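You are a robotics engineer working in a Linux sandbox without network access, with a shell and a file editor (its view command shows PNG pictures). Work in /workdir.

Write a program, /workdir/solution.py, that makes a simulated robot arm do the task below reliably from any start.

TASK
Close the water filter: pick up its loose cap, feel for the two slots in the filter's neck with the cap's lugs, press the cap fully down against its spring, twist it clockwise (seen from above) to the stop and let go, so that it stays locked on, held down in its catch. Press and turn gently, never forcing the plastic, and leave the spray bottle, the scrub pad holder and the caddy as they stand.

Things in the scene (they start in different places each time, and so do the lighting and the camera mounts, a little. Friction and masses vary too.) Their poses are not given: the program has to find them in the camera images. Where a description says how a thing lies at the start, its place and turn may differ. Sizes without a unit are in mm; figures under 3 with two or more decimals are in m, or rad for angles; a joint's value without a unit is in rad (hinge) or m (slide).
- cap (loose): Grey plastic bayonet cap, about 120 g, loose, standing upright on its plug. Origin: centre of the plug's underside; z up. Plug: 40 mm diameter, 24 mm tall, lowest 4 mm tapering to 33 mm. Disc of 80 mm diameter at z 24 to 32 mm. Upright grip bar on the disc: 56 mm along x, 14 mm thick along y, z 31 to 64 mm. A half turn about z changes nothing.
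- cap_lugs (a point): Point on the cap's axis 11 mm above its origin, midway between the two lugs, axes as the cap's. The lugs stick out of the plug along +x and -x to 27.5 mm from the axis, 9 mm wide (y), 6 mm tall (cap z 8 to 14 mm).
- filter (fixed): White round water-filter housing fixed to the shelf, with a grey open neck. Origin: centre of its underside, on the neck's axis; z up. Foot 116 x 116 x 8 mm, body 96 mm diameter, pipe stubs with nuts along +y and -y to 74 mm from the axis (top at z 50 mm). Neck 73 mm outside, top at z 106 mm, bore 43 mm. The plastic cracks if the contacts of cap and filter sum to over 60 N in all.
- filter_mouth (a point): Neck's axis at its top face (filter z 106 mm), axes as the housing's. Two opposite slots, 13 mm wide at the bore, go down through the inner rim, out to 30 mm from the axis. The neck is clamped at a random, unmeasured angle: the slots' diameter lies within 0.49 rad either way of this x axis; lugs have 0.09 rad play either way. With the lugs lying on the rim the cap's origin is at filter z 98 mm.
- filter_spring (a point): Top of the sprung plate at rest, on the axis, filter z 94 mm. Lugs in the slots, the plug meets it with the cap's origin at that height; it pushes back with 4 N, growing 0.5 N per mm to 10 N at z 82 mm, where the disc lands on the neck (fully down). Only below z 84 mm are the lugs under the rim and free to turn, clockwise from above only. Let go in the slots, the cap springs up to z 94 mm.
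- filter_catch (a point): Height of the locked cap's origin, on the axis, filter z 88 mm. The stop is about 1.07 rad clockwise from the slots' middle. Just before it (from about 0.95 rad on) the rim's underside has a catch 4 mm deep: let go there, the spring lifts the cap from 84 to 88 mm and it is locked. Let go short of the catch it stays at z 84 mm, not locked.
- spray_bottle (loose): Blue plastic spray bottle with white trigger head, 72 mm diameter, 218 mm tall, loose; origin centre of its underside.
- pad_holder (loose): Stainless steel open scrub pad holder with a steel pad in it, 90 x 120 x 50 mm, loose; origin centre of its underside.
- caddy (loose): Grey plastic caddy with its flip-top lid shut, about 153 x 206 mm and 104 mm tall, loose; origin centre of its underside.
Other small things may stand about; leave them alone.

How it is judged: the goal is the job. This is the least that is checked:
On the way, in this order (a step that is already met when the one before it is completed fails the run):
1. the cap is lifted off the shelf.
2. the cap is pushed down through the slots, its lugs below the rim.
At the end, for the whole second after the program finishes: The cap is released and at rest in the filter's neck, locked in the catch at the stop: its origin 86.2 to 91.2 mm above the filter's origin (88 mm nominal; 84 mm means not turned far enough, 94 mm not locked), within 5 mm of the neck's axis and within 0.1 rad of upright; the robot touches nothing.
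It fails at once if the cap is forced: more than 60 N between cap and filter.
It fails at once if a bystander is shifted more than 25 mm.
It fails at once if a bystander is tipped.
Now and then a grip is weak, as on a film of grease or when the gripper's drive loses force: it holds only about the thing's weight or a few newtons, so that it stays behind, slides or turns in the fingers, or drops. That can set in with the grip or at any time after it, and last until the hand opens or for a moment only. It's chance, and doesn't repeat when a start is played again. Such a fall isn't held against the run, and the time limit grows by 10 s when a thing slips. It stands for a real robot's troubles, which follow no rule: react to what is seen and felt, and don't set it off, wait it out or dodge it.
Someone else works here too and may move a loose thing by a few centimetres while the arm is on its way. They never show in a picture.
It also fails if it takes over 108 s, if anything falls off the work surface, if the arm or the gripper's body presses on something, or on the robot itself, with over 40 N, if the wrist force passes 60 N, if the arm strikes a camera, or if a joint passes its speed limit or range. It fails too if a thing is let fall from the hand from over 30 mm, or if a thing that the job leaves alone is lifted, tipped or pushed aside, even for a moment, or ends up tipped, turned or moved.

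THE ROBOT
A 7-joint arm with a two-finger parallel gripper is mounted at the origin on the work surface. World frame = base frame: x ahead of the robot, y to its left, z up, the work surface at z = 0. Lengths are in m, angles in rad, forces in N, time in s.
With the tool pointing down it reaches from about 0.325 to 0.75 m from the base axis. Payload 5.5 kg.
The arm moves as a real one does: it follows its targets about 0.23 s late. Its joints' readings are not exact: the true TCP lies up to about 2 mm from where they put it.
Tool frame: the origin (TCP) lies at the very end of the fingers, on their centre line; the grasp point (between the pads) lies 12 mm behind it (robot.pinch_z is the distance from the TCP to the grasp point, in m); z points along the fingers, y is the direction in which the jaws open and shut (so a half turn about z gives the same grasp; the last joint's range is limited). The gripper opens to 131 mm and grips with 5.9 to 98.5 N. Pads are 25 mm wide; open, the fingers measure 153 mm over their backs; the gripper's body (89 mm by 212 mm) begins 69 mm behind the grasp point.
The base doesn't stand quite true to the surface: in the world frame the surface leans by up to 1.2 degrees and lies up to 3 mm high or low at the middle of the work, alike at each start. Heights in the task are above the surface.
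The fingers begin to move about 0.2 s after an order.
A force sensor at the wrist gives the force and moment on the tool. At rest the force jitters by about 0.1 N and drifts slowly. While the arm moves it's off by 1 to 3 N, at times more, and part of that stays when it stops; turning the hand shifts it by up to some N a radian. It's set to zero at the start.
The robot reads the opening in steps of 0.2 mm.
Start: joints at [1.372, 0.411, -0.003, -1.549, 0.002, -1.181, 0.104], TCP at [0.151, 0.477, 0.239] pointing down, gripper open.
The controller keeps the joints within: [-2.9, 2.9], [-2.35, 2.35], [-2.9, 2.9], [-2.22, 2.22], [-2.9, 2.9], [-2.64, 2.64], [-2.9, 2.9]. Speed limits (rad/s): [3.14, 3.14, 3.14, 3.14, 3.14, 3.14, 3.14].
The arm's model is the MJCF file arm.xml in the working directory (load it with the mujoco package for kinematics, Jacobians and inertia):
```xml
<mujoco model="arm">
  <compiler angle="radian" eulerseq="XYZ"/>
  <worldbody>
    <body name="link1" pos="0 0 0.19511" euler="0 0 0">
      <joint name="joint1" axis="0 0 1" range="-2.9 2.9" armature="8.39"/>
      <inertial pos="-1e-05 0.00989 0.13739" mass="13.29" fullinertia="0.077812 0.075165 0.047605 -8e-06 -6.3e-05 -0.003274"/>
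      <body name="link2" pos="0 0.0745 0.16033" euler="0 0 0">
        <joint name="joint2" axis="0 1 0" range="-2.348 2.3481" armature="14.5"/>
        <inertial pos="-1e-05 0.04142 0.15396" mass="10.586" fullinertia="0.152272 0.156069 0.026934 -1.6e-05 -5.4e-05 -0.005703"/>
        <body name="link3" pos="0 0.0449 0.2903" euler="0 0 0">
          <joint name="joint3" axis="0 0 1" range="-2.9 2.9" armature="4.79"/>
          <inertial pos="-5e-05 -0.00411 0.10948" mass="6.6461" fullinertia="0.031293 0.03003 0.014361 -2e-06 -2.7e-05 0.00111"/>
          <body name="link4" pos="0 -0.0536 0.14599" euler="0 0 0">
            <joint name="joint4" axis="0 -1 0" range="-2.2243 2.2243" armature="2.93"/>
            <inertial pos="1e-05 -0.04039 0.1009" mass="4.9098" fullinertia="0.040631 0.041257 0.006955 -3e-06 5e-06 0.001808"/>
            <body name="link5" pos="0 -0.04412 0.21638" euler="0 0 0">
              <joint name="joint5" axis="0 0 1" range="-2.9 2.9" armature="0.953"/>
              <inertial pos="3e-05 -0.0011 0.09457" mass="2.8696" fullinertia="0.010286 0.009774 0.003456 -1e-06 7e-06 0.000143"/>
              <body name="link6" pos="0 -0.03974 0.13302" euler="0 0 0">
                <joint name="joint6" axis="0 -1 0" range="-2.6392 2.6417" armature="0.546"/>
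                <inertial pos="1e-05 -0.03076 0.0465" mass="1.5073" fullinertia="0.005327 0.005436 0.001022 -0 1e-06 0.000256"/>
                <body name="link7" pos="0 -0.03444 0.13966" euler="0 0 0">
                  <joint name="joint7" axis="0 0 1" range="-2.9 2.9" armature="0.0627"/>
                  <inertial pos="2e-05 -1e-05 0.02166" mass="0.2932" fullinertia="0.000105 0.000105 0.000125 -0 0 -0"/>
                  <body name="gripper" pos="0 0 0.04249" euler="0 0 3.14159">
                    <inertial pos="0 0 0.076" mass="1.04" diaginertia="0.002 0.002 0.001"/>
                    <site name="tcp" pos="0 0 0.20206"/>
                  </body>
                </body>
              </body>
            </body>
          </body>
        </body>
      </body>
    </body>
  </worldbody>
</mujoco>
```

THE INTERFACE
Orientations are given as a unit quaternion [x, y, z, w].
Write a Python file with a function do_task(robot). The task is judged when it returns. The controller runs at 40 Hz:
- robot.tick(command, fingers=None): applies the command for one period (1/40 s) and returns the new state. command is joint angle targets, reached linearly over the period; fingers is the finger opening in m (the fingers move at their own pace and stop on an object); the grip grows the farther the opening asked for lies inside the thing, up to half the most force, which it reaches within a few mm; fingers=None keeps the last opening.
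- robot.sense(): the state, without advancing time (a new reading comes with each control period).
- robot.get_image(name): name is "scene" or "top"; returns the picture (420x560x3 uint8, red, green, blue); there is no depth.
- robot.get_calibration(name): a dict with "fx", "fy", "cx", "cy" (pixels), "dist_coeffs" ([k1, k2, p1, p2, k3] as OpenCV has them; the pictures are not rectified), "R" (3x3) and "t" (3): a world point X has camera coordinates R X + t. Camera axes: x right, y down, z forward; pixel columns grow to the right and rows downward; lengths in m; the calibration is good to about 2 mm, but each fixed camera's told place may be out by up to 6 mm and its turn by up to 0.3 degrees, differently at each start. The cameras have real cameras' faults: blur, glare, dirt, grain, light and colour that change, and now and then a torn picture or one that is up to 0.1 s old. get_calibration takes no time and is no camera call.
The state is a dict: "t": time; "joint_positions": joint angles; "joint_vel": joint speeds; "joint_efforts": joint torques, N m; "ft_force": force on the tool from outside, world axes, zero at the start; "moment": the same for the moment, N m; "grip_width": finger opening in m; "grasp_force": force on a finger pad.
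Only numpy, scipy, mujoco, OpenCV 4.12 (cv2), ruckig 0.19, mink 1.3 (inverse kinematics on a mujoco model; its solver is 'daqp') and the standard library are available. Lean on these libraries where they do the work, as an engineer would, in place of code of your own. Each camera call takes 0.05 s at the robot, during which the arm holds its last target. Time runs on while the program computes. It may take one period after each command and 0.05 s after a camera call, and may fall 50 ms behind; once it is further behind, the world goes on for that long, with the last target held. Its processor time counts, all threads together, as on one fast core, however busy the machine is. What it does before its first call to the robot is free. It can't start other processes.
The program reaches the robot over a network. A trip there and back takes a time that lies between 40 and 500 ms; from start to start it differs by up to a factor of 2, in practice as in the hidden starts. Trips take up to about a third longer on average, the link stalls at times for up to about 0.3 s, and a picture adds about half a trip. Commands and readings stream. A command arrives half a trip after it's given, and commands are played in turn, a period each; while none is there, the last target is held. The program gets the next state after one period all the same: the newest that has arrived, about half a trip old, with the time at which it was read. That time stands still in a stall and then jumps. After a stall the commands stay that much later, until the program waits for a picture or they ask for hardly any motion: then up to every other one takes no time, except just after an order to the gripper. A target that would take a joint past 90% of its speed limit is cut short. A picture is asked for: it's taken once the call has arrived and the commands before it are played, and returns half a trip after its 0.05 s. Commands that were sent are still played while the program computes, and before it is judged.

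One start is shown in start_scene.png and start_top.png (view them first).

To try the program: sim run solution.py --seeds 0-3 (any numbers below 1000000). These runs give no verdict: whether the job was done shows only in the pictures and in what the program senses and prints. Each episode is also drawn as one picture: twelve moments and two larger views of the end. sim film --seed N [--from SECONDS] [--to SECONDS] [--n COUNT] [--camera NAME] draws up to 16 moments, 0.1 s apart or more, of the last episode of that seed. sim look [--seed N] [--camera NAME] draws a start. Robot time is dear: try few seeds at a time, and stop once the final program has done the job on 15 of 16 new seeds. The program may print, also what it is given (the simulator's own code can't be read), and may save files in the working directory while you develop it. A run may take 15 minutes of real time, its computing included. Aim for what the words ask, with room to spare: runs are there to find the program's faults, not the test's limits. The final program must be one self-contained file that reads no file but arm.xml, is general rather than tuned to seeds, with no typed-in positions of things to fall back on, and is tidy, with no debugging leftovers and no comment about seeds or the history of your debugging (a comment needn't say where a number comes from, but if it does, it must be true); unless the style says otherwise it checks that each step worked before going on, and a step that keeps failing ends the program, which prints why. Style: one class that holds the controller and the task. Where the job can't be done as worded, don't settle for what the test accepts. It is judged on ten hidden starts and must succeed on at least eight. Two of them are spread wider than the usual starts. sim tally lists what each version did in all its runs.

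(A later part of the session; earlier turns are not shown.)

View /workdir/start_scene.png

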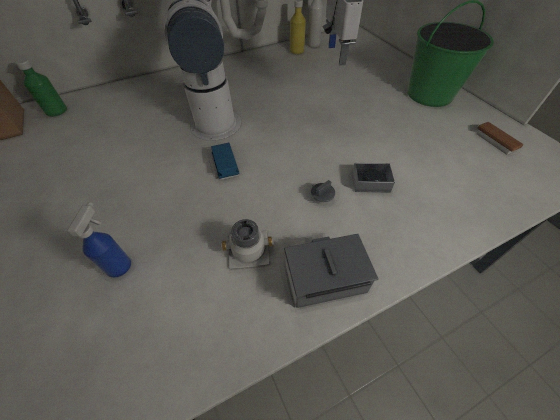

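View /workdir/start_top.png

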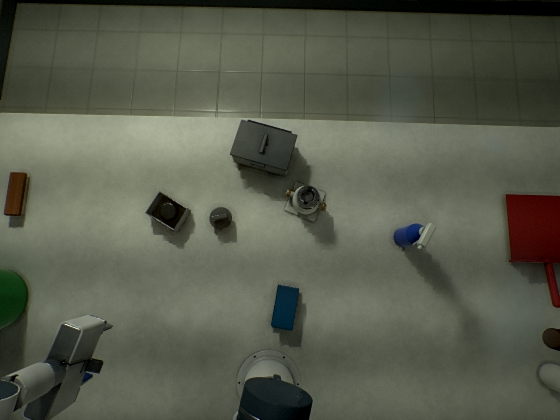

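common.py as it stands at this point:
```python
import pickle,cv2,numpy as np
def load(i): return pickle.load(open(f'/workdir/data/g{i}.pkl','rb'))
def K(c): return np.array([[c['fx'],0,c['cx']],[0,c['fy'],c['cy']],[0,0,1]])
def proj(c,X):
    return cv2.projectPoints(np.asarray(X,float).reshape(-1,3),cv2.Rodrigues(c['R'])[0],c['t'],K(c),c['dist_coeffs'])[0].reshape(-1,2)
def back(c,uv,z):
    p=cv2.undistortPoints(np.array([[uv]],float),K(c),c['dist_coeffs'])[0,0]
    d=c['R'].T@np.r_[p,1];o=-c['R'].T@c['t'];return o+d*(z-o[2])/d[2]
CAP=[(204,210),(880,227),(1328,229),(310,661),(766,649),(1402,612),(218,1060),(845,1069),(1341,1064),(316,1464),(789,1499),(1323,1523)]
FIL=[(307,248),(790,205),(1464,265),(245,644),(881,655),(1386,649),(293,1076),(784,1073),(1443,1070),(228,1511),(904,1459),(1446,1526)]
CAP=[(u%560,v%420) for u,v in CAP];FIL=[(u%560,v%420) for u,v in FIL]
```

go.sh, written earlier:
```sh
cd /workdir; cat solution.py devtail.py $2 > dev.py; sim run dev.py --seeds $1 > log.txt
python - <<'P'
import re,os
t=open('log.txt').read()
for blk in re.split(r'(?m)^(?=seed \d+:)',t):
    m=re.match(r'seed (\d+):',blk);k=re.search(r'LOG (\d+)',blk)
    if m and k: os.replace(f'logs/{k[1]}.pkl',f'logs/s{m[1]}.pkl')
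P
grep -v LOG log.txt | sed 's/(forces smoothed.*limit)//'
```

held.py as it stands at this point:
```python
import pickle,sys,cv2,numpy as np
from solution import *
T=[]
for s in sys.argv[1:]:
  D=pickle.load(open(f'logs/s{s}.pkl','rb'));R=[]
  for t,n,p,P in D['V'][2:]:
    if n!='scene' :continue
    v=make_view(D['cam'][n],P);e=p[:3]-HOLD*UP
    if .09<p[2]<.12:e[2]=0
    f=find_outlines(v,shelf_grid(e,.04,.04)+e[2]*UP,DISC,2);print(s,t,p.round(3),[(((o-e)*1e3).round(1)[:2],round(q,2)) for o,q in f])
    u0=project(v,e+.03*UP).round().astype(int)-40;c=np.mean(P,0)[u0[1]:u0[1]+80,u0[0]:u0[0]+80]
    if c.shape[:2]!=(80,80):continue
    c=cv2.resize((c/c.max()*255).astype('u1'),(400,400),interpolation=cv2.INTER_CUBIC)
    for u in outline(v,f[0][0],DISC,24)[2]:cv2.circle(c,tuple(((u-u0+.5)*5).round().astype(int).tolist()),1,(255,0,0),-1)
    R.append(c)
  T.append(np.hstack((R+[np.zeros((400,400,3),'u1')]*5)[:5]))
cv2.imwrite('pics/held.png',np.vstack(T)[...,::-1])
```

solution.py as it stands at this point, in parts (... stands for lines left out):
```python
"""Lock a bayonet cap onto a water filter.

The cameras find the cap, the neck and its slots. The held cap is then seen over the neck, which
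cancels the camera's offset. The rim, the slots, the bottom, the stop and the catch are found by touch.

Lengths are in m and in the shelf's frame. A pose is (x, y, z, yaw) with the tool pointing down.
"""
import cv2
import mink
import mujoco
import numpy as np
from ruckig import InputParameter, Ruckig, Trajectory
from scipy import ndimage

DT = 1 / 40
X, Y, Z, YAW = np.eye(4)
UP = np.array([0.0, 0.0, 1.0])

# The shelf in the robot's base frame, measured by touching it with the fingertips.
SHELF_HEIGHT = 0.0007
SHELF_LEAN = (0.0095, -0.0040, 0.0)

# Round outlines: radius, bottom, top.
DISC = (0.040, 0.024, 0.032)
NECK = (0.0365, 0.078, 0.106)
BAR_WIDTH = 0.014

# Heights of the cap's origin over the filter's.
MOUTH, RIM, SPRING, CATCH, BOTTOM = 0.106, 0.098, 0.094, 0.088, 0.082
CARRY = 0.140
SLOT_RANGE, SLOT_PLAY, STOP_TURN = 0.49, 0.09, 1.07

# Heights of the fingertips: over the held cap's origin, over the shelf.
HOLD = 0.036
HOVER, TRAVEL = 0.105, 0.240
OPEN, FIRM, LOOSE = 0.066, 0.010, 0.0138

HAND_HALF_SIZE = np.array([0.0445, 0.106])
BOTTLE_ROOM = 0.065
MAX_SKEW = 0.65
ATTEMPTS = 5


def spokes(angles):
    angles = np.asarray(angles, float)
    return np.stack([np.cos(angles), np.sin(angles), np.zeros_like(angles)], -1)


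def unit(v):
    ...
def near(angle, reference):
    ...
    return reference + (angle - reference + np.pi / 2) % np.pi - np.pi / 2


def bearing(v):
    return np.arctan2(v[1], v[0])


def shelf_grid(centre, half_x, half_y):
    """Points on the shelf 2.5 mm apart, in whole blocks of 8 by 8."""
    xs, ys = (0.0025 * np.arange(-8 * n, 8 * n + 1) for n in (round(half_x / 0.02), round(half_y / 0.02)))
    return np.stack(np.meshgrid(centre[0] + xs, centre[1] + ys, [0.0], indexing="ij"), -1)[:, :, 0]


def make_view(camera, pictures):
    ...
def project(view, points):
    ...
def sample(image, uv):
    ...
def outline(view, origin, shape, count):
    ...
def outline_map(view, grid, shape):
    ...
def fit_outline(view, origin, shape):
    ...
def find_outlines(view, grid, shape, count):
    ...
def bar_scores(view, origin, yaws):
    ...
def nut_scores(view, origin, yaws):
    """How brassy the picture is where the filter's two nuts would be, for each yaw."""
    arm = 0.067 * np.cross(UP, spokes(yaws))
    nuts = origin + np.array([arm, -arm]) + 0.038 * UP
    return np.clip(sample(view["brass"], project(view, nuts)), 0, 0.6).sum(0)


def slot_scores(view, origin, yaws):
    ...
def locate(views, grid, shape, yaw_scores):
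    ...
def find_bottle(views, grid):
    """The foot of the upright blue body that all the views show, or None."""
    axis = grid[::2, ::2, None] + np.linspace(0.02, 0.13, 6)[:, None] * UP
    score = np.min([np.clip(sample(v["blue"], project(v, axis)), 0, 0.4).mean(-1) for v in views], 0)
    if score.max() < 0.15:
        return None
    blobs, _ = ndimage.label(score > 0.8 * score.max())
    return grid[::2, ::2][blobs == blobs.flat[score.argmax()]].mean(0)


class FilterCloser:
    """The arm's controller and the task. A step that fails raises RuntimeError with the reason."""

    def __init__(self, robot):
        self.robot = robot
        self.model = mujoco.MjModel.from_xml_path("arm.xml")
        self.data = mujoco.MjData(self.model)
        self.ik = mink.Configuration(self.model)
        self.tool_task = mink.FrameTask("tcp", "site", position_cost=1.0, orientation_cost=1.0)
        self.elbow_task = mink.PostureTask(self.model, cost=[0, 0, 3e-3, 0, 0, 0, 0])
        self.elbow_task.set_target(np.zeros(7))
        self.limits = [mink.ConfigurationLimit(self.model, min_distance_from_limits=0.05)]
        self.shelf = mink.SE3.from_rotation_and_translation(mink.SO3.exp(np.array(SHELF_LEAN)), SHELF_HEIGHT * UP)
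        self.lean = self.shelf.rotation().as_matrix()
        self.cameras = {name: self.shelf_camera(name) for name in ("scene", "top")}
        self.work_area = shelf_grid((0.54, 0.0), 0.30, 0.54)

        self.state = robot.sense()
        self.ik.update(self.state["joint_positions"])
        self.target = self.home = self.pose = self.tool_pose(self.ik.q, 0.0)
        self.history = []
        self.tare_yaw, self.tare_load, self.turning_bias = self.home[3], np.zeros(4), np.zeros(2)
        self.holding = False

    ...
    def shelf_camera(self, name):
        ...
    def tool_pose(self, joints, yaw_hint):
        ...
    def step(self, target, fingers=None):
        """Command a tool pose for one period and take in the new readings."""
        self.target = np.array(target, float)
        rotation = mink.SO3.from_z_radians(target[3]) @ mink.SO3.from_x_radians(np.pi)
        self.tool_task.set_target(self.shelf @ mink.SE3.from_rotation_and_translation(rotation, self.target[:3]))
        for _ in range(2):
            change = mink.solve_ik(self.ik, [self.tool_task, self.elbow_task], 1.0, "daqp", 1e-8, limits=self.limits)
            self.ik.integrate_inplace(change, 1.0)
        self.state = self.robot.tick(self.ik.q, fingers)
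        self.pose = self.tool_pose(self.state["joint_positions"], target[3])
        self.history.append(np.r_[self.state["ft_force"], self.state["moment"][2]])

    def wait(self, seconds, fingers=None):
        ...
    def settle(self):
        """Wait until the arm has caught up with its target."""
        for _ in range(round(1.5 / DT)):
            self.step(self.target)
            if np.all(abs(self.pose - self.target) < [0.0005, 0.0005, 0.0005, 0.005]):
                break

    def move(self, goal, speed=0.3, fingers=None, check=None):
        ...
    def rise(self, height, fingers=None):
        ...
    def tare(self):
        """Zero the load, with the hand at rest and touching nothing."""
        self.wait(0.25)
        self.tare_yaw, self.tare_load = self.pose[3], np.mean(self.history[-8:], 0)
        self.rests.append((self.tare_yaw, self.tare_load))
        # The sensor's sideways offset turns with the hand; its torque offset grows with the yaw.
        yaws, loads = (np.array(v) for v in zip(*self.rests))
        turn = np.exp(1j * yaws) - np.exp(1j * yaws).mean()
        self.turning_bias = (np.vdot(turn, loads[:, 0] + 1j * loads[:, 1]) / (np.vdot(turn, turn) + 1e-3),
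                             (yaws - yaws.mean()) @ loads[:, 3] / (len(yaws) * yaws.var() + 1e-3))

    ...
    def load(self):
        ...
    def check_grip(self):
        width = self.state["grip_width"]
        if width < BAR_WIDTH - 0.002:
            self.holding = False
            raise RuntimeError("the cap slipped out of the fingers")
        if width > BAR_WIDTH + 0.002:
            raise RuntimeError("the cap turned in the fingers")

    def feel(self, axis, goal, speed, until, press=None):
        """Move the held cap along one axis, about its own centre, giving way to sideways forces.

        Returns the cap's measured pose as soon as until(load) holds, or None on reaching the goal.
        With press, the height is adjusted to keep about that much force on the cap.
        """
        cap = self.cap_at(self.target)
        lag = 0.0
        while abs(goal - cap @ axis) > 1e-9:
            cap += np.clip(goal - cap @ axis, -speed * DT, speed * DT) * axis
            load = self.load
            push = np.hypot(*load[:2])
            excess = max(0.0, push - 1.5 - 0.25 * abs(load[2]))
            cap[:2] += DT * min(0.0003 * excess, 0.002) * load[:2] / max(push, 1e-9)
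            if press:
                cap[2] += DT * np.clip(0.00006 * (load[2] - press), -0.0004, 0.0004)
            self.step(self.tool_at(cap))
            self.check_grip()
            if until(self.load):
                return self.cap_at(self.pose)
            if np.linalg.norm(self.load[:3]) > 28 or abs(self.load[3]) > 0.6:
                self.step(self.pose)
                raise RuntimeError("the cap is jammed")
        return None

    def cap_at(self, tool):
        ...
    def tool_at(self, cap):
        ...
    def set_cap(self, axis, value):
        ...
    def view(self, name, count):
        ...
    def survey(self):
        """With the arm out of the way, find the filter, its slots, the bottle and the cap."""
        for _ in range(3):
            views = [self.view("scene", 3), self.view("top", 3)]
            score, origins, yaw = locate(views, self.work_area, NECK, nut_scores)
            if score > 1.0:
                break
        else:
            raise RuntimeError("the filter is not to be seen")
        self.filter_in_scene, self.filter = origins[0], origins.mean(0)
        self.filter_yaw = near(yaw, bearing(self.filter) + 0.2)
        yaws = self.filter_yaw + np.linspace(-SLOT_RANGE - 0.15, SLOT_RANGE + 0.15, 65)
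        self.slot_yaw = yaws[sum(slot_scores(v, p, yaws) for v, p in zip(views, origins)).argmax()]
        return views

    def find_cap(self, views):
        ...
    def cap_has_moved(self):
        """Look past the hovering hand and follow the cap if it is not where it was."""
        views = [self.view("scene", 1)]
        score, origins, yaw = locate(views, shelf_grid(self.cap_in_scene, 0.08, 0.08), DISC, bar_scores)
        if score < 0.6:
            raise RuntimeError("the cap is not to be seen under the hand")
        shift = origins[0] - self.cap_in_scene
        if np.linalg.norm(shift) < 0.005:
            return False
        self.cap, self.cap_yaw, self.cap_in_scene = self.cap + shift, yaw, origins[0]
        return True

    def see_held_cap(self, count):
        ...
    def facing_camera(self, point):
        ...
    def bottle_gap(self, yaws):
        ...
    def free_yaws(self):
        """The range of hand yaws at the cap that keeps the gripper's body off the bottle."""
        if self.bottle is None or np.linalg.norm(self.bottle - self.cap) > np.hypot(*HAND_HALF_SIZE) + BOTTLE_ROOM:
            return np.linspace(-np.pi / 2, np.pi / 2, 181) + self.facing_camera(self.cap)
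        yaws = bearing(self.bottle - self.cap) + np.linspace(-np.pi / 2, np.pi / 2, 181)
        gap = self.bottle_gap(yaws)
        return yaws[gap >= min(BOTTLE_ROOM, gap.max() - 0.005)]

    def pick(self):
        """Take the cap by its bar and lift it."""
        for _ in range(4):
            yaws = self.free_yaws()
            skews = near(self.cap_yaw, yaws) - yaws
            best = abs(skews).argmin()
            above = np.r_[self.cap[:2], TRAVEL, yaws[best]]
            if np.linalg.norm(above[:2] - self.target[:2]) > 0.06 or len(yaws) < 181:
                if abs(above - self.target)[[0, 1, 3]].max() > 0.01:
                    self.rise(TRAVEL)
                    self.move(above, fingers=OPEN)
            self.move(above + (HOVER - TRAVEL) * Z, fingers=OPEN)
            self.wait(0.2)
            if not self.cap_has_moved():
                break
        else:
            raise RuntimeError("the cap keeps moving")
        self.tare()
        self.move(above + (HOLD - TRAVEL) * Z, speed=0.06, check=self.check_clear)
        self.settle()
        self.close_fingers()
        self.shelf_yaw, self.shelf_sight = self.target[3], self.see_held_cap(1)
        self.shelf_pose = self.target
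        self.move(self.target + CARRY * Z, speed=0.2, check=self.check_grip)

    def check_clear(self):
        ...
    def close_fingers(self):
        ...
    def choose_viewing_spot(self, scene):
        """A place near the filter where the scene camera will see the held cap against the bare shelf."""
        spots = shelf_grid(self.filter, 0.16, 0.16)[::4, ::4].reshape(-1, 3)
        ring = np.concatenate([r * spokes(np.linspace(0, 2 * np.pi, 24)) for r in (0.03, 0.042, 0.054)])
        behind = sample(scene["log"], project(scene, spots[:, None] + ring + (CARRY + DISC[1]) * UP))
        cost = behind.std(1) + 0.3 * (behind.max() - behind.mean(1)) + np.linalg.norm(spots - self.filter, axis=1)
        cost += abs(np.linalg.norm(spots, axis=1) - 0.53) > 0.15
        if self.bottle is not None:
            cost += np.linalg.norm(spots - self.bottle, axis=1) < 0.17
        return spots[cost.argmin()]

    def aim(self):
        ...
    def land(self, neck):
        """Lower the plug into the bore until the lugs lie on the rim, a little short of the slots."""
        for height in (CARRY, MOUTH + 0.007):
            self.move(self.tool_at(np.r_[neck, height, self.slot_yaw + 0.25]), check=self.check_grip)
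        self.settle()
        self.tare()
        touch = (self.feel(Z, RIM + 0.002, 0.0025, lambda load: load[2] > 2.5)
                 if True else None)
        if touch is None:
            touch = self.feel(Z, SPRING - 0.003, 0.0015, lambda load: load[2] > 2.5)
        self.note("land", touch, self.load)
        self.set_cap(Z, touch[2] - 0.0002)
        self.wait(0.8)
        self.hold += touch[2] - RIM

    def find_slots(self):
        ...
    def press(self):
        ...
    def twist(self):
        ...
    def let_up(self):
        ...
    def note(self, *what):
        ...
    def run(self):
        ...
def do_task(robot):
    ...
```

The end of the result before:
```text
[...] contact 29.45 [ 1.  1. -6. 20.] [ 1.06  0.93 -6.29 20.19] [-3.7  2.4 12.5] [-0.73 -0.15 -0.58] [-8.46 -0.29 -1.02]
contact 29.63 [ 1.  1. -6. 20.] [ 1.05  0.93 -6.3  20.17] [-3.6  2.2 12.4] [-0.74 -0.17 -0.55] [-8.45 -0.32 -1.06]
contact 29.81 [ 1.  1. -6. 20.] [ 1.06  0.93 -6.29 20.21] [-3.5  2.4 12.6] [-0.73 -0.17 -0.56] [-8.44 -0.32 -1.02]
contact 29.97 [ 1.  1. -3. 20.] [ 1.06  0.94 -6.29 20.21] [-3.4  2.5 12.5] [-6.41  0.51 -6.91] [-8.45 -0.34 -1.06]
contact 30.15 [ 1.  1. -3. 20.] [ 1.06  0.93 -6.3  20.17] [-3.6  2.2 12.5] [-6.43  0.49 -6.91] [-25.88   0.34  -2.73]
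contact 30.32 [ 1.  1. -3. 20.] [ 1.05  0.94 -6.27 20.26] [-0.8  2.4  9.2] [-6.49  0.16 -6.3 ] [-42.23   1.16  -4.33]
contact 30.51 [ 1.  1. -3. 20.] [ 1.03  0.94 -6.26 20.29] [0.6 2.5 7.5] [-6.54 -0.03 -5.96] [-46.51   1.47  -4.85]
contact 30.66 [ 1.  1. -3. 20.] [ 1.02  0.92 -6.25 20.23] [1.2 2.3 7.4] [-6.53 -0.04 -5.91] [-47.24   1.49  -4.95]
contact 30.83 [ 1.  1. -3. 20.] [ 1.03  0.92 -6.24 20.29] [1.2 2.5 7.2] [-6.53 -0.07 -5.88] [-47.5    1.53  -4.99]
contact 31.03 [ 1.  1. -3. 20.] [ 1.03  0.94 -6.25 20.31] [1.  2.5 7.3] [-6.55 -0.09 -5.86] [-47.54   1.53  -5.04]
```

```bash
cd /workdir; cat > fake.py <<'E'
from common import load
from solution import *
class R:
    def __init__(s,d):s.d=d
    def get_calibration(s,n):return s.d['cal'][n]
    def sense(s):return dict(joint_positions=np.array([1.372,.411,0,-1.549,0,-1.181,.104]))
def scene(i):
    d=load(i);c=FilterCloser(R(d));return c,[make_view(c.cameras[n],d['img'][n]) for n in('scene','top')]
E
python - <<'E'
from fake import *
S=[scene(i) for i in range(12)];A=[locate(V,c.work_area,DISC,bar_scores) for c,V in S]
for z0 in(.066,.068,.070,.072,.074):
  O=[]
  for (c,V),a in zip(S,A):
    b=locate(V,c.work_area,(.0365,z0,.106),nut_scores)
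    O.append(np.r_[((b[1][0]-b[1][1])-(a[1][0]-a[1][1]))[:2]*1e3,b[0]])
  print(z0,np.mean(O,0).round(2),np.std(O,0).round(2))
T=[]
for c,V in S:
  b=locate(V,c.work_area,(.0365,.072,.106),nut_scores)
  for v,o in zip(V,b[1]):
    u0=project(v,o+.07*UP).round().astype(int)-28;im=np.exp(v['log'][u0[1]:u0[1]+56,u0[0]:u0[0]+56]);im=cv2.cvtColor(cv2.resize((im/im.max()*255).astype('u1'),(336,336),interpolation=cv2.INTER_CUBIC),cv2.COLOR_GRAY2BGR)
    P=list(outline(v,o,(.0365,.072,.106),24)[2])+list(project(v,o+.0215*spokes(np.arange(16)*np.pi/8)+.106*UP))+list(project(v,o+.038*UP+np.array([[.067],[-.067]])*spokes(b[2]+np.pi/2)))
    for u in P:cv2.circle(im,tuple(((u-u0+.5)*6).round().astype(int).tolist()),1,(0,0,255),-1)
    T.append(im)
cv2.imwrite('pics/neck.png',np.vstack([np.hstack(T[i:i+6]) for i in range(0,24,6)]))
for r in(.062,.067,.072):
  print(r,[round(np.mean([[sample(v['brass'],project(v,o+z*UP+np.array([[r],[-r]])*spokes(np.linspace(-.1,.1,9)+b[2]+np.pi/2)[:,None])).sum(1).max() for v,o in zip(V,b[1])] for V,b in [(V,locate(V,c.work_area,(.0365,.072,.106),nut_scores)) for c,V in S[:6]]]),2) for z in(.032,.038,.044)])
E
```

View /workdir/pics/neck.png

```text
0.066 [ 2.14 -0.44  1.63] [3.11 2.94 0.13]
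0.068 [1.66 0.11 1.65] [2.38 3.3  0.14]
0.07 [ 2.52 -0.32  1.64] [1.9  2.93 0.15]
0.072 [ 2.97 -0.55  1.65] [1.81 2.89 0.15]
0.074 [ 3.66 -0.79  1.64] [1.84 2.76 0.16]
0.062 [np.float32(0.75), np.float32(0.82), np.float32(0.84)]
0.067 [np.float32(0.81), np.float32(0.85), np.float32(0.87)]
0.072 [np.float32(0.45), np.float32(0.42), np.float32(0.35)]
```

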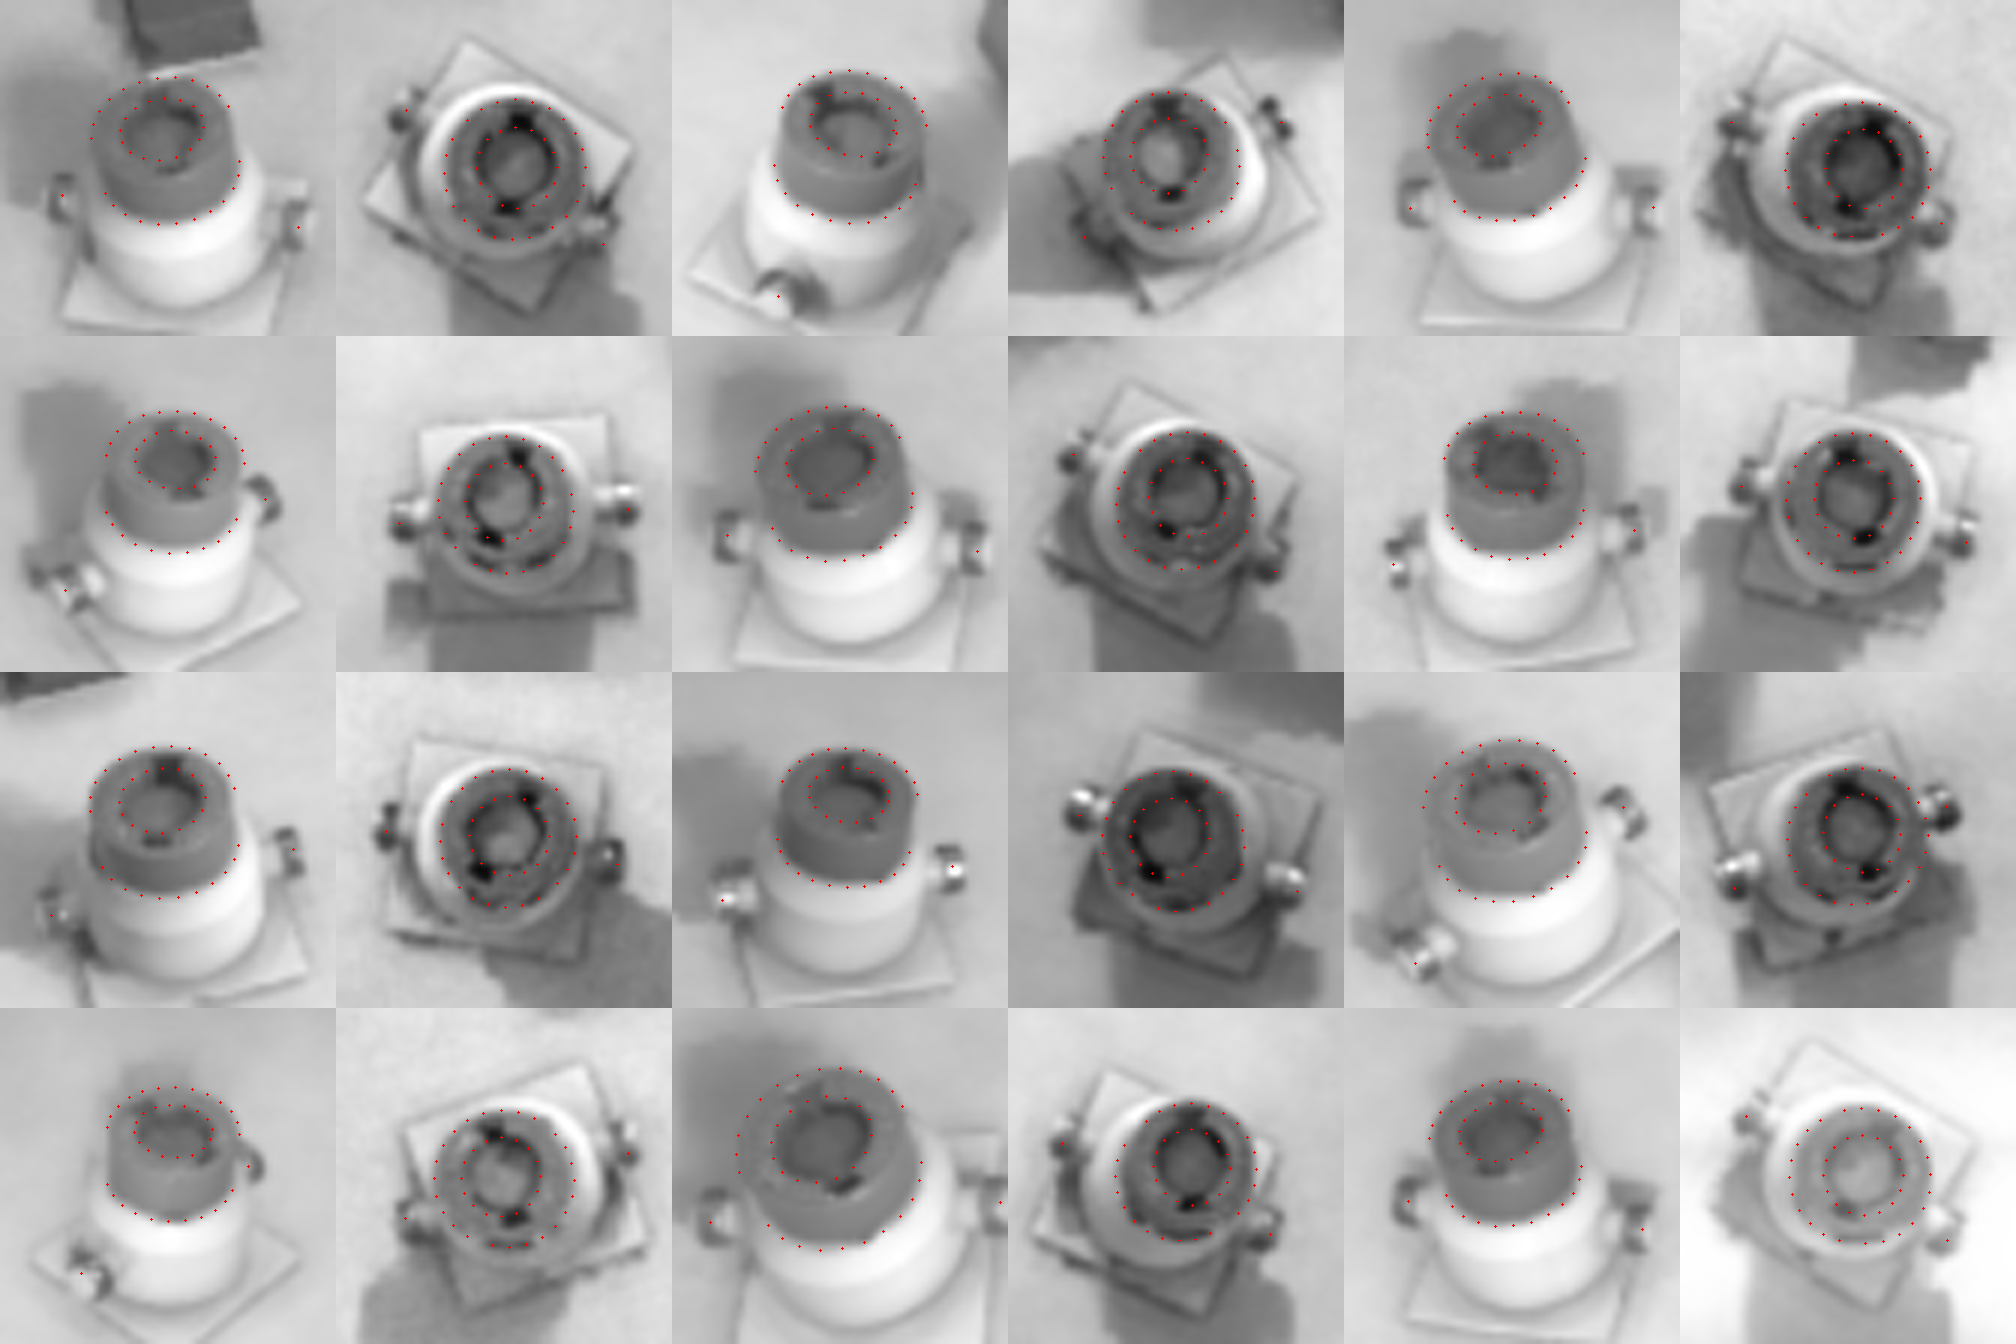

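```bash
cd /workdir; python - <<'E'
s=open('solution.py').read()
head=s[:s.index('class FilterCloser')]
head=head.replace("NECK = (0.0365, 0.078, 0.106)","NECK = (0.0365, 0.073, 0.106)").replace("0.067 * np.cross","0.065 * np.cross").replace("+ 0.038 * UP","+ 0.040 * UP")
head=head.replace("BAR_WIDTH = 0.014","BAR_LENGTH, BAR_WIDTH = 0.056, 0.014")
head=head[:head.index("# Heights of the fingertips")]+'''# Heights of the fingertips: over the origin of the cap they take, and over the shelf.
HOLD, OVER_BAR = 0.036, 0.078
HOVER, TRAVEL = 0.150, 0.240

# Finger openings. LOOSE lets the bar slide between the pads when it is pushed.
OPEN, FIRM, LOOSE = 0.040, 0.010, 0.0138

HAND_HALF_SIZE = np.array([0.0445, 0.106])
BOTTLE_ROOM = 0.065
MAX_FORCE, MAX_TORQUE = 30.0, 0.6
ATTEMPTS = 4


'''+head[head.index("def spokes"):]
head=head.replace("X, Y, Z, YAW = np.eye(4)","Z, YAW = np.eye(4)[2:]")
head=head.replace('''    """Points on the shelf 2.5 mm apart, in whole blocks of 8 by 8."""''','''    """Points 2.5 mm apart on the level of the centre, in whole blocks of 8 by 8."""''').replace("centre[1] + ys, [0.0]","centre[1] + ys, centre[2]").replace("shelf_grid","level_grid")
open('head.py','w').write(head)
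E
cat > body.py <<'E'
class FilterCloser:
    """The arm's controller and the task. A step that fails raises RuntimeError with the reason."""

    def __init__(self, robot):
        self.robot = robot
        self.model = mujoco.MjModel.from_xml_path("arm.xml")
        self.data = mujoco.MjData(self.model)
        self.ik = mink.Configuration(self.model)
        self.tool_task = mink.FrameTask("tcp", "site", position_cost=1.0, orientation_cost=1.0)
        self.elbow_task = mink.PostureTask(self.model, cost=[0, 0, 3e-3, 0, 0, 0, 0])
        self.elbow_task.set_target(np.zeros(7))
        self.limits = [mink.ConfigurationLimit(self.model, min_distance_from_limits=0.05)]
        self.shelf = mink.SE3.from_rotation_and_translation(mink.SO3.exp(np.array(SHELF_LEAN)), SHELF_HEIGHT * UP)
        self.lean = self.shelf.rotation().as_matrix()
        self.cameras = {name: self.shelf_camera(name) for name in ("scene", "top")}
        self.work_area = level_grid((0.54, 0.0, 0.0), 0.30, 0.54)

        self.state = robot.sense()
        self.ik.update(self.state["joint_positions"])
        self.target = self.home = self.pose = self.tool_pose(self.ik.q, 0.0)
        self.readings = deque([np.zeros(4)], maxlen=8)
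        self.tares = [(self.home[3], np.zeros(4))]
        self.drift_per_turn = (0j, 0.0)

        self.filter = self.filter_in_scene = self.filter_yaw = self.slot_yaw = None
        self.cap = self.cap_in_scene = self.cap_yaw = None
        self.bottle = self.viewing_spot = None
        self.neck = None  # the neck's x and y as the arm must aim at it
        self.pick_pose = self.pick_sighting = None
        self.holding = False
        self.offset, self.hold = 0.0, HOLD  # the held cap's origin: along the bar, and below the fingertips

    # Arm and gripper

    def tool_pose(self, joints, yaw_hint):
        self.data.qpos[:] = joints
        mujoco.mj_kinematics(self.model, self.data)
        yaw = bearing(self.lean.T @ self.data.site_xmat[0].reshape(3, 3)[:, 0])
        yaw += 2 * np.pi * round((yaw_hint - yaw) / (2 * np.pi))
        return np.r_[self.lean.T @ (self.data.site_xpos[0] - self.shelf.translation()), yaw]

    def cap_at(self, tool):
        return tool + np.r_[self.offset * spokes(tool[3]) - self.hold * UP, 0]

    def tool_at(self, cap):
        return cap - np.r_[self.offset * spokes(cap[3]) - self.hold * UP, 0]

    def step(self, target, fingers=None):
        """Command a tool pose for one period and take in the new readings."""
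        self.target = np.array(target, float)
        rotation = mink.SO3.from_z_radians(target[3]) @ mink.SO3.from_x_radians(np.pi)
        self.tool_task.set_target(self.shelf @ mink.SE3.from_rotation_and_translation(rotation, self.target[:3]))
        for _ in range(2):
            change = mink.solve_ik(self.ik, [self.tool_task, self.elbow_task], 1.0, "daqp", 1e-8, limits=self.limits)
            self.ik.integrate_inplace(change, 1.0)
        self.state = self.robot.tick(self.ik.q, fingers)
        self.pose = self.tool_pose(self.state["joint_positions"], target[3])
        self.readings.append(np.r_[self.state["ft_force"], self.state["moment"][2]])

    def wait(self, seconds, fingers=None, until=lambda: False):
        for _ in range(round(seconds / DT)):
            self.step(self.target, fingers)
            if until():
                return

    def settle(self, tolerance=0.0005):
        """Wait until the arm has caught up with its target."""
        self.wait(1.5, until=lambda: np.all(abs(self.pose - self.target) < tolerance * np.array([1, 1, 1, 10])))

    def move(self, goal, speed=0.3, fingers=None, check=lambda: None):
        """Move smoothly through free space, calling check in each period."""
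        plan, path = InputParameter(4), Trajectory(4)
        plan.current_position, plan.target_position = list(self.target), list(goal)
        plan.max_velocity = [speed] * 3 + [1.4]
        plan.max_acceleration = [0.7] * 3 + [4.0]
        plan.max_jerk = [4.0] * 3 + [25.0]
        Ruckig(4).calculate(plan, path)
        for t in np.arange(0, path.duration, DT):
            self.step(path.at_time(min(t + DT, path.duration))[0], fingers)
            try:
                check()
            except RuntimeError:
                self.brake(path, t + DT)
                raise

    def brake(self, path, t):
        """Come to rest along a path from its time t on."""
        for rate in np.linspace(1, 0, 6):
            t += rate * DT
            self.step(path.at_time(min(t, path.duration))[0])

    def move_to_height(self, height, **options):
        self.move(self.target + (height - self.target[2]) * Z, **options)

    def open_fingers(self):
        self.holding = False
        self.wait(1.5, OPEN, until=lambda: self.state["grip_width"] > OPEN - 0.003)

    def close_fingers(self):
        """Close on the bar; returns whether it lies flat between the pads."""
        self.wait(2.0, FIRM, until=lambda: self.state["grip_width"] < BAR_WIDTH + 0.0005)
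        self.wait(0.2)
        if self.state["grip_width"] < BAR_WIDTH - 0.002:
            raise RuntimeError("the fingers closed on nothing")
        self.holding = self.state["grip_width"] < BAR_WIDTH + 0.001
        return self.holding

    def check_grip(self):
        if self.state["grip_width"] < BAR_WIDTH - 0.002:
            self.holding = False
            raise RuntimeError("the cap slipped out of the fingers")
        if self.state["grip_width"] > BAR_WIDTH + 0.0015:
            raise RuntimeError("the cap turned in the fingers")

    # Touch

    def tare(self):
        """Zero the load, with the hand at rest and touching nothing."""
        self.wait(0.2)
        self.tares.append((self.pose[3], np.mean(self.readings, 0)))
        # The sensor's sideways offset turns with the hand, and its torque offset grows with the yaw.
        yaws, loads = (np.array(column) for column in zip(*self.tares))
        turn, swing = np.exp(1j * yaws) - np.exp(1j * yaws).mean(), yaws - yaws.mean()
        self.drift_per_turn = (np.vdot(turn, loads[:, 0] + 1j * loads[:, 1]) / (np.vdot(turn, turn) + 1e-3),
                               swing @ loads[:, 3] / (swing @ swing + 1e-3))

    @property
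    def load(self):
        """The force on the hand and the torque about the vertical, since the last tare."""
        yaw, zero = self.tares[-1]
        sideways = self.drift_per_turn[0] * (np.exp(1j * self.pose[3]) - np.exp(1j * yaw))
        torque = self.drift_per_turn[1] * (self.pose[3] - yaw)
        return np.mean(list(self.readings)[-2:], 0) - zero - [sideways.real, sideways.imag, 0, torque]

    def check_clear(self):
        if self.load[2] > 10:
            self.step(self.pose + 0.004 * Z)
            raise RuntimeError("the hand came down on something")

    def feel(self, axis, stages, until):
        """Move the held cap along Z, or about its own axis, giving way to sideways forces.

        stages is a list of (goal, speed). Returns the cap's measured pose as soon as until(load)
        holds, with the target put back to that pose along the axis; None if the last goal is reached.
        """
        cap = self.cap_at(self.target)
        for goal, speed in stages:
            while abs(goal - cap @ axis) > 1e-9:
                cap += np.clip(goal - cap @ axis, -speed * DT, speed * DT) * axis
                cap[:2] += self.give_way()
                self.step(self.tool_at(cap))
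                self.check_grip()
                if until(self.load):
                    touch = self.cap_at(self.pose)
                    self.step(self.tool_at(cap + (touch - cap) @ axis * axis))
                    return touch
                if np.linalg.norm(self.load[:3]) > MAX_FORCE or abs(self.load[3]) > MAX_TORQUE:
                    self.step(self.pose)
                    raise RuntimeError("the cap is jammed")
        return None

    def give_way(self):
        """One period's sideways step away from a wall. Joint friction may hold the arm 2 mm behind."""
        load = self.load
        push = np.hypot(*load[:2])
        excess = push - 1.5 - 0.3 * abs(load[2])
        if excess <= 0 or (self.target - self.pose)[:2] @ load[:2] > 0.002 * push:
            return 0.0
        return DT * min(0.0004 * excess, 0.002) * load[:2] / push

    # Sight

    def shelf_camera(self, name):
        camera = dict(self.robot.get_calibration(name))
        rotation = np.asarray(camera["R"])
        camera["R"], camera["t"] = rotation @ self.lean, camera["t"] + rotation @ self.shelf.translation()
        camera["eye"] = -camera["R"].T @ camera["t"]
        return camera

    def view(self, name, count):
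        return make_view(self.cameras[name], [self.robot.get_image(name) for _ in range(count)])

    def towards_camera(self, point):
        return bearing(self.cameras["scene"]["eye"] - point)

    def survey(self):
        """With the arm out of the way, find the filter (once), the bottle and the cap."""
        views = [self.view("scene", 3), self.view("top", 3)]
        if self.filter is None:
            self.find_filter(views)
        self.bottle = find_bottle(views, self.work_area)
        self.viewing_spot = self.choose_viewing_spot(views[0])
        self.find_cap(views)

    def find_filter(self, views):
        score, origins, yaw = locate(views, self.work_area, NECK, nut_scores)
        if score < 0.95:
            raise RuntimeError("the filter is not to be seen")
        self.filter_in_scene, self.filter = origins[0], origins.mean(0)
        self.filter_yaw = near(yaw, bearing(self.filter) + 0.2)
        yaws = self.filter_yaw + np.linspace(-1, 1, 65) * (SLOT_RANGE + 0.15)
        self.slot_yaw = yaws[sum(slot_scores(v, p, yaws) for v, p in zip(views, origins)).argmax()]

    def find_cap(self, views):
        """Find the cap standing on the shelf or, after a slip there, sitting in the neck."""
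        places = [self.work_area]
        if self.neck is not None:
            places.append(level_grid(self.filter + (RIM + SPRING) / 2 * UP, 0.02, 0.02))
        score, origins, yaw = max((locate(views, grid, DISC, bar_scores) for grid in places), key=lambda m: m[0])
        if score < 0.85:
            raise RuntimeError("the cap is not to be seen standing upright")
        self.cap, self.cap_in_scene, self.cap_yaw = origins.mean(0), origins[0], yaw
        if self.cap[2] > 0:
            self.cap = np.r_[self.neck, RIM]

    def cap_under_hand(self):
        """The cap's shift since it was last seen and its yaw, looking past the hand; None if hidden."""
        grid = level_grid(self.cap_in_scene, 0.08, 0.08)
        score, origins, yaw = locate([self.view("scene", 1)], grid, DISC, bar_scores)
        return (origins[0] - self.cap_in_scene, yaw) if score > 0.7 else None

    def sight_held_cap(self, count):
        """Where the scene camera sees the cap, less where it would be if centred in the hand; None if hidden."""
        expected = self.target[:3] - HOLD * UP
        grid = level_grid(expected + self.filter_in_scene - self.filter, 0.02, 0.02)
        origin, score = find_outlines(self.view("scene", count), grid, DISC, 1)[0]
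        self.note("sight", (origin - expected)[:2] * 1e3, round(score, 2))
        return (origin - expected)[:2] if score > 0.4 else None

    def choose_viewing_spot(self, scene):
        """A place near the filter where the scene camera will see the held cap against the bare shelf."""
        spots = level_grid(self.filter, 0.16, 0.16)[::4, ::4].reshape(-1, 3)
        ring = np.concatenate([r * spokes(np.linspace(0, 2 * np.pi, 24)) for r in (0.03, 0.042, 0.054)])
        behind = sample(scene["log"], project(scene, spots[:, None] + ring + (CARRY + DISC[1]) * UP))
        cost = behind.std(1) + 0.3 * (behind.max() - behind.mean(1)) + np.linalg.norm(spots - self.filter, axis=1)
        cost += abs(np.linalg.norm(spots, axis=1) - 0.53) > 0.15
        if self.bottle is not None:
            cost += np.linalg.norm(spots - self.bottle, axis=1) < 0.17
        return spots[cost.argmin()]

    # Fetching the cap

    def free_yaws(self):
        """The range of hand yaws at the cap that keeps the gripper's body off the bottle."""
        half_turn = np.linspace(-np.pi / 2, np.pi / 2, 361)
        if self.bottle is None:
            return half_turn + self.towards_camera(self.cap)
        to_bottle = (self.bottle - self.cap) * [1, 1, 0]
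        yaws = bearing(to_bottle) + half_turn
        local = np.linalg.norm(to_bottle) * spokes(half_turn)[:, :2]
        gap = np.linalg.norm(np.maximum(abs(local) - HAND_HALF_SIZE, 0), axis=1)
        if gap.min() > BOTTLE_ROOM:
            return half_turn + self.towards_camera(self.cap)
        return yaws[gap >= min(BOTTLE_ROOM, gap.max() - 0.008)]

    def reach_over_cap(self):
        """Bring the open fingers just over the bar, following the cap if it is moved on the way."""
        doubted = False
        for _ in range(5):
            yaws = self.free_yaws()
            skews = abs(near(self.cap_yaw, yaws) - yaws)
            yaw, skew = yaws[skews.argmin()], skews.min()
            opening = min(BAR_LENGTH * np.sin(skew) + 0.062, 0.085)
            hover = np.r_[self.cap[:2] - 0.03 * spokes(self.towards_camera(self.cap))[:2], HOVER + self.cap[2], yaw]
            if np.linalg.norm((hover - self.target)[:2]) > 0.1:
                self.move(hover + (TRAVEL - HOVER) * Z, fingers=opening)
            self.move(hover, fingers=opening)
            self.wait(0.2)
            if self.cap[2] == 0:
                seen = self.cap_under_hand()
                self.note("hover", seen)
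                if seen is None:
                    raise RuntimeError("the cap is not to be seen under the hand")
                shift, seen_yaw = seen
                if np.linalg.norm(shift) > 0.005 or abs(near(seen_yaw, self.cap_yaw) - self.cap_yaw) > 0.25:
                    self.cap, self.cap_in_scene, self.cap_yaw = self.cap + shift, self.cap_in_scene + shift, seen_yaw
                    continue
            self.move(np.r_[self.cap[:2], hover[2:]])
            self.move_to_height(self.cap[2] + OVER_BAR)
            self.wait(0.2)
            seen = None if doubted or self.cap[2] > 0 else self.cap_under_hand()
            self.note("low", seen)
            if seen is None or np.linalg.norm(seen[0]) < 0.008:
                return
            doubted = True
            self.move_to_height(HOVER)
        raise RuntimeError("the cap keeps moving")

    def pick(self):
        """Take the cap by its bar and lift it."""
        for _ in range(3):
            self.reach_over_cap()
            self.tare()
            self.move_to_height(self.cap[2] + HOLD, speed=0.05, check=self.check_clear)
            self.settle(0.001)
            if self.close_fingers():
                break
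            self.swivel_cap()
        else:
            raise RuntimeError("the bar does not come to lie flat between the pads")
        self.offset, self.hold = 0.0, HOLD
        self.pick_sighting = None
        if self.cap[2] == 0:
            self.pick_pose, self.pick_sighting = self.target, self.sight_held_cap(1)
        self.move_to_height(CARRY + HOLD, speed=0.2, check=self.check_grip)

    def swivel_cap(self):
        """Turn a cap held by the bar's corners towards the yaws that the bottle leaves free, and let go."""
        yaws = self.free_yaws()
        skew = near(self.cap_yaw, self.target[3]) - self.target[3]
        turn = np.clip(self.target[3] - skew, yaws[0], yaws[-1]) - self.target[3]
        self.move(self.target + turn * YAW)
        self.settle(0.002)
        self.cap_yaw += turn
        self.wait(0.8, 0.085)
        self.move_to_height(HOVER + self.cap[2])

    def aim(self):
        """Show the cap to the scene camera at two yaws, to tell its place in the hand from the camera's error."""
        facing = self.towards_camera(self.viewing_spot)
        design, sightings = [], []
        for yaw in sorted((facing - 0.6, facing + 0.6), key=lambda a: abs(a - self.target[3])):
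            self.move(np.r_[self.viewing_spot[:2], CARRY + HOLD, yaw], check=self.check_grip)
            self.settle()
            self.tare()
            sightings.append(self.sight_held_cap(2))
            design.append(np.c_[np.eye(2), spokes(yaw)[:2]])
            self.check_grip()
            if sightings[-1] is None:
                raise RuntimeError("the cap is not upright in the hand")
        design, sightings = np.vstack(design), np.hstack(sightings)
        fit = np.linalg.lstsq(design, sightings)[0]
        camera_error, self.offset = fit[:2], fit[2]
        # A cap that has slid down the fingers seems to have moved away from the camera.
        slid = 0.0
        if self.pick_sighting is not None:
            at_pick = self.pick_sighting - self.offset * spokes(self.pick_pose[3])[:2]
            slid = (at_pick - camera_error) @ spokes(facing)[:2]
        self.note("aim", camera_error * 1e3, "offset", round(self.offset * 1e3, 1), "slid", round(slid * 1e3, 1), "res", abs(design @ fit - sightings).max().round(4))
        if slid > 0.005 or abs(design @ fit - sightings).max() > 0.0015 or abs(self.offset) > 0.016:
            raise RuntimeError("the cap has shifted in the fingers")
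        self.neck = self.filter_in_scene[:2] - camera_error

    def put_back(self):
        """Stand the cap where it was found. The loose grip lets it slide up if it hangs low."""
        self.move_to_height(CARRY + HOLD, speed=0.1, check=self.check_grip)
        self.move(self.pick_pose + CARRY * Z, check=self.check_grip)
        self.move(self.pick_pose + 0.03 * Z, speed=0.15, check=self.check_grip)
        self.settle(0.002)
        self.tare()
        self.move(self.pick_pose, speed=0.015, fingers=LOOSE, check=self.check_clear)
        self.settle(0.001)

    # Fitting the cap

    def land(self):
        """Lower the plug into the bore until the lugs lie on the rim, a little short of the slots."""
        yaw = self.slot_yaw + 0.22
        self.move(self.tool_at(np.r_[self.neck, CARRY, yaw]), check=self.check_grip)
        start = MOUTH + 0.006
        for _ in range(4):
            self.move(self.tool_at(np.r_[self.neck, start, yaw]), check=self.check_grip)
            self.settle()
            self.tare()
            touch = self.feel(Z, [(RIM + 0.001, 0.0025), (SPRING - 0.004, 0.001)], lambda load: load[2] > 2.5)
            if touch is None:
                raise RuntimeError("the cap met nothing at the neck")
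            self.wait(0.4)
            push = self.load[:2]
            self.note("land", touch * 1e3, self.load, "aimed", self.neck * 1e3)
            if touch[2] < RIM + 0.0025:
                self.hold += touch[2] - RIM
                return
            if touch[2] > MOUTH + 0.002 or np.linalg.norm(push) < 1.0:
                break
            # The plug's taper is on the bore's edge: the higher it touches, the farther off it is.
            miss = np.clip(0.0015 + 0.8 * (touch[2] - (MOUTH - 0.004)), 0.0015, 0.004)
            self.neck = touch[:2] + miss * unit(push)
            start = touch[2] + 0.002
            self.move_to_height(start + 0.003 + self.hold, check=self.check_grip)
        raise RuntimeError("the plug does not enter the bore")

    def find_slots(self):
        """Turn the lugs over the rim under a light load until they drop, and lower them into the slots."""
        ends = [self.slot_yaw - 0.3, self.slot_yaw + 0.3] + [self.filter_yaw + s * (SLOT_RANGE + 0.2) for s in (1, -1)]
        for end in ends:
            for _ in range(3):
                way = np.sign(end - self.target[3])
                drop = self.feel(YAW, [(end, 0.1)], lambda load: load[2] < 1.5 or -way * load[3] > 0.25)
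                self.note("slot", drop, self.slot_yaw, self.load)
                if drop is None:
                    break
                against_wall = -way * self.load[3] > 0.2
                middle = drop[3] + way * (-SLOT_PLAY if against_wall else 0.6 * SLOT_PLAY)
                self.feel(YAW, [(middle, 0.3)], lambda load: False)
                touch = self.feel(Z, [(SPRING - 0.002, 0.002)], lambda load: load[2] > 10)
                if touch is None:
                    self.slot_yaw = middle
                    return
                self.hold += touch[2] - RIM
        raise RuntimeError("the lugs find no slots")

    def press(self, uncertainty):
        """Press the cap against its spring until the disc lands on the neck."""
        slow_from = min(BOTTOM + uncertainty, self.cap_at(self.target)[2])
        touch = self.feel(Z, [(slow_from, 0.004), (BOTTOM - 0.008, 0.0008)], lambda load: load[2] > 13)
        self.note("press", touch, self.load)
        if touch is None or touch[2] > BOTTOM + uncertainty + 0.001:
            raise RuntimeError("the cap does not go fully down")
        self.hold += touch[2] - BOTTOM
        self.wait(0.4)

    def twist(self):
        """Turn the cap clockwise to the stop, and ease off it."""
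        stop = self.slot_yaw - STOP_TURN
        stages = [(min(goal, self.target[3]), speed) for goal, speed in ((self.slot_yaw - 0.2, 0.12), (stop + 0.1, 0.35))]
        touch = self.feel(YAW, stages, lambda load: load[3] > 0.3)
        if touch is None:
            limit = max(self.load[3], 0.05) + 0.12
            touch = self.feel(YAW, [(stop - 0.25, 0.04)], lambda load: load[3] > limit)
        self.note("twist", touch, None if touch is None else self.slot_yaw - touch[3], self.load)
        if touch is None or touch[3] > stop + 0.15:
            raise RuntimeError("the cap does not turn to the stop")
        self.feel(YAW, [(touch[3] + 0.02, 0.2)], lambda load: False)
        self.wait(0.3)

    def ease_into_catch(self):
        """Let the spring lift the cap: only in the catch does it follow the hand this far."""
        def risen():
            return self.cap_at(self.pose)[2] > CATCH - 0.002

        end = self.feel(Z, [(BOTTOM + 0.004, 0.004), (CATCH + 0.006, 0.002)], lambda load: load[2] < 1.0 or risen())
        self.note("catch", end, self.load)
        if end is None or not risen():
            raise RuntimeError("the cap does not rise into the catch")

    def regrip(self):
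        """Take a fresh grip on the cap where it sits in the neck."""
        lag = np.arcsin(np.clip((self.state["grip_width"] - BAR_WIDTH) / 0.025, 0, 1))
        yaw = min(self.pose[3] + lag + 0.02, self.slot_yaw)
        self.open_fingers()
        self.move(self.tool_at(np.r_[self.cap_at(self.target)[:3], yaw]))
        self.settle(0.002)
        if not self.close_fingers():
            raise RuntimeError("the bar does not come to lie flat between the pads")

    def withdraw(self):
        """Let go, lift the hand away and look whether the cap stayed on the neck."""
        self.open_fingers()
        self.move_to_height(self.target[2] + 0.04, speed=0.08)
        self.move_to_height(TRAVEL + 0.02)
        self.settle(0.002)
        seat = self.filter_in_scene + CATCH * UP
        for _ in range(3):
            origin, score = find_outlines(self.view("scene", 2), level_grid(seat, 0.02, 0.02), DISC, 1)[0]
            self.note("final", (origin - seat) * 1e3, score)
            if score > 0.25 and np.linalg.norm(origin - seat) < 0.008:
                return
        raise RuntimeError("the cap is not to be seen on the neck")

    # The task

    def bring_cap_into_slots(self, retry):
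        if retry:
            if self.holding:
                self.put_back()
            self.wait(0.6, 0.062)
            self.holding = False
            self.move_to_height(TRAVEL, speed=0.2)
            self.move(self.home)
            self.settle(0.005)
        self.survey()
        self.pick()
        self.aim()
        self.land()
        self.find_slots()

    def lock_cap(self, retry):
        if retry:
            self.regrip()
        self.press(0.007 if retry else 0.001)
        self.twist()
        self.ease_into_catch()

    def persist(self, stage):
        for attempt in range(ATTEMPTS):
            try:
                return stage(retry=attempt > 0)
            except RuntimeError as error:
                print(f"{self.state['t']:.1f} s: {error}")
        raise RuntimeError(f"{stage.__name__} failed {ATTEMPTS} times")

    def note(self, *what):
        pass

    def run(self):
        try:
            self.persist(self.bring_cap_into_slots)
            self.persist(self.lock_cap)
            self.withdraw()
            print("The cap is locked on.")
        except RuntimeError as error:
            print(f"Stopping: {error}.")


def do_task(robot):
    FilterCloser(robot).run()
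E
sed -i 's/^import cv2$/from collections import deque\n\nimport cv2/' head.py; cat head.py body.py > solution.py; rm head.py body.py; sed -i 's/shelf_grid(e,.04,.04)+e\[2\]\*UP/level_grid(e,.04,.04)/' held.py; bash go.sh 0-1
```

```text
seed 0: ran (55.21 s, 0.5 s of it while the program computed)
  peaks : {'wrist_N': 14.75, 'joint_speed': 0.53}
  printed:
    5.7 hover (array([ 0.0002, -0.    ,  0.    ]), np.float64(0.0))
    7.6 low (array([-0.0002, -0.0002,  0.    ]), np.float64(0.04363323129985824))
    10.6 sight [-6.8392  3.3006] 0.65
    14.5 sight [-6.7102  2.1617] 0.7
    17.3 sight [-7.6247  0.9102] 0.69
    17.3 aim [-8.1897  1.9123] offset 1.3 slid -0.4 res 0.0002
    28.2 land [ 453.5907 -116.9877   97.7413   12.1806] [-1.7278  0.2896  7.2853  0.0036] aimed [ 453.6842 -116.5475]
    29.7 slot [ 0.4537 -0.1167  0.0977 -0.0611] -0.2072320068981578 [-0.3129 -0.345   1.1769  0.015 ]
    37.2 press [ 0.4539 -0.1165  0.0821 -0.115 ] [-1.9587  2.2646 13.3775  0.0114]
    46.1 twist [ 0.4533 -0.1168  0.082  -1.2466] 1.1314979560129392 [-2.1862 -0.6784 13.7545  0.1879]
    50.3 catch [ 0.4525 -0.1163  0.086  -1.2283] [ 3.7786 -0.5984  6.6887  0.0701]
    53.1 final [ 0.2562 -1.5559  0.    ] 0.37361893123270423
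    The cap is locked on.
seed 1: ran (55.71 s, 0.53 s of it while the program computed)
  peaks : {'wrist_N': 17.39, 'joint_speed': 0.45}
  printed:
    5.8 hover (array([ 0.0001, -0.0001,  0.    ]), np.float64(0.6108652381980153))
    7.7 low (array([ 0.0001, -0.0002,  0.    ]), np.float64(0.6981317007977318))
    10.4 sight [ 3.138  -2.3576] 0.46
    14.4 sight [ 2.0944 -4.7122] 0.65
    16.9 sight [ 3.4068 -3.9455] 0.68
    16.9 aim [ 3.558  -4.9832] offset -1.3 slid -1.7 res 0.0002
    27.6 land [609.8803 150.9803  98.1294 287.2084] [-1.2582 -0.01    5.3432  0.0033] aimed [609.7925 151.1412]
    29.1 slot [0.6098 0.1514 0.0977 0.1744] 0.06723200689815689 [0.4117 0.8218 1.3367 0.0191]
    37.2 press [0.6099 0.1512 0.082  0.1201] [-2.7628  1.4056 13.3519  0.0061]
    46.4 twist [ 0.611   0.1507  0.082  -1.0182] 1.1386464062521087 [ 0.415  -0.4025 17.9902  0.1832]
    51.2 catch [ 0.6106  0.1508  0.086  -1.0011] [4.4139 1.481  7.0853 0.0451]
    53.9 final [ 1.9905 -1.7618  0.    ] 0.4739646964739742
    The cap is locked on.
seed 0 drawn, picture: /workdir/pics/film_19_0.png
seed 1 drawn, picture: /workdir/pics/film_19_1.png
2 run
```

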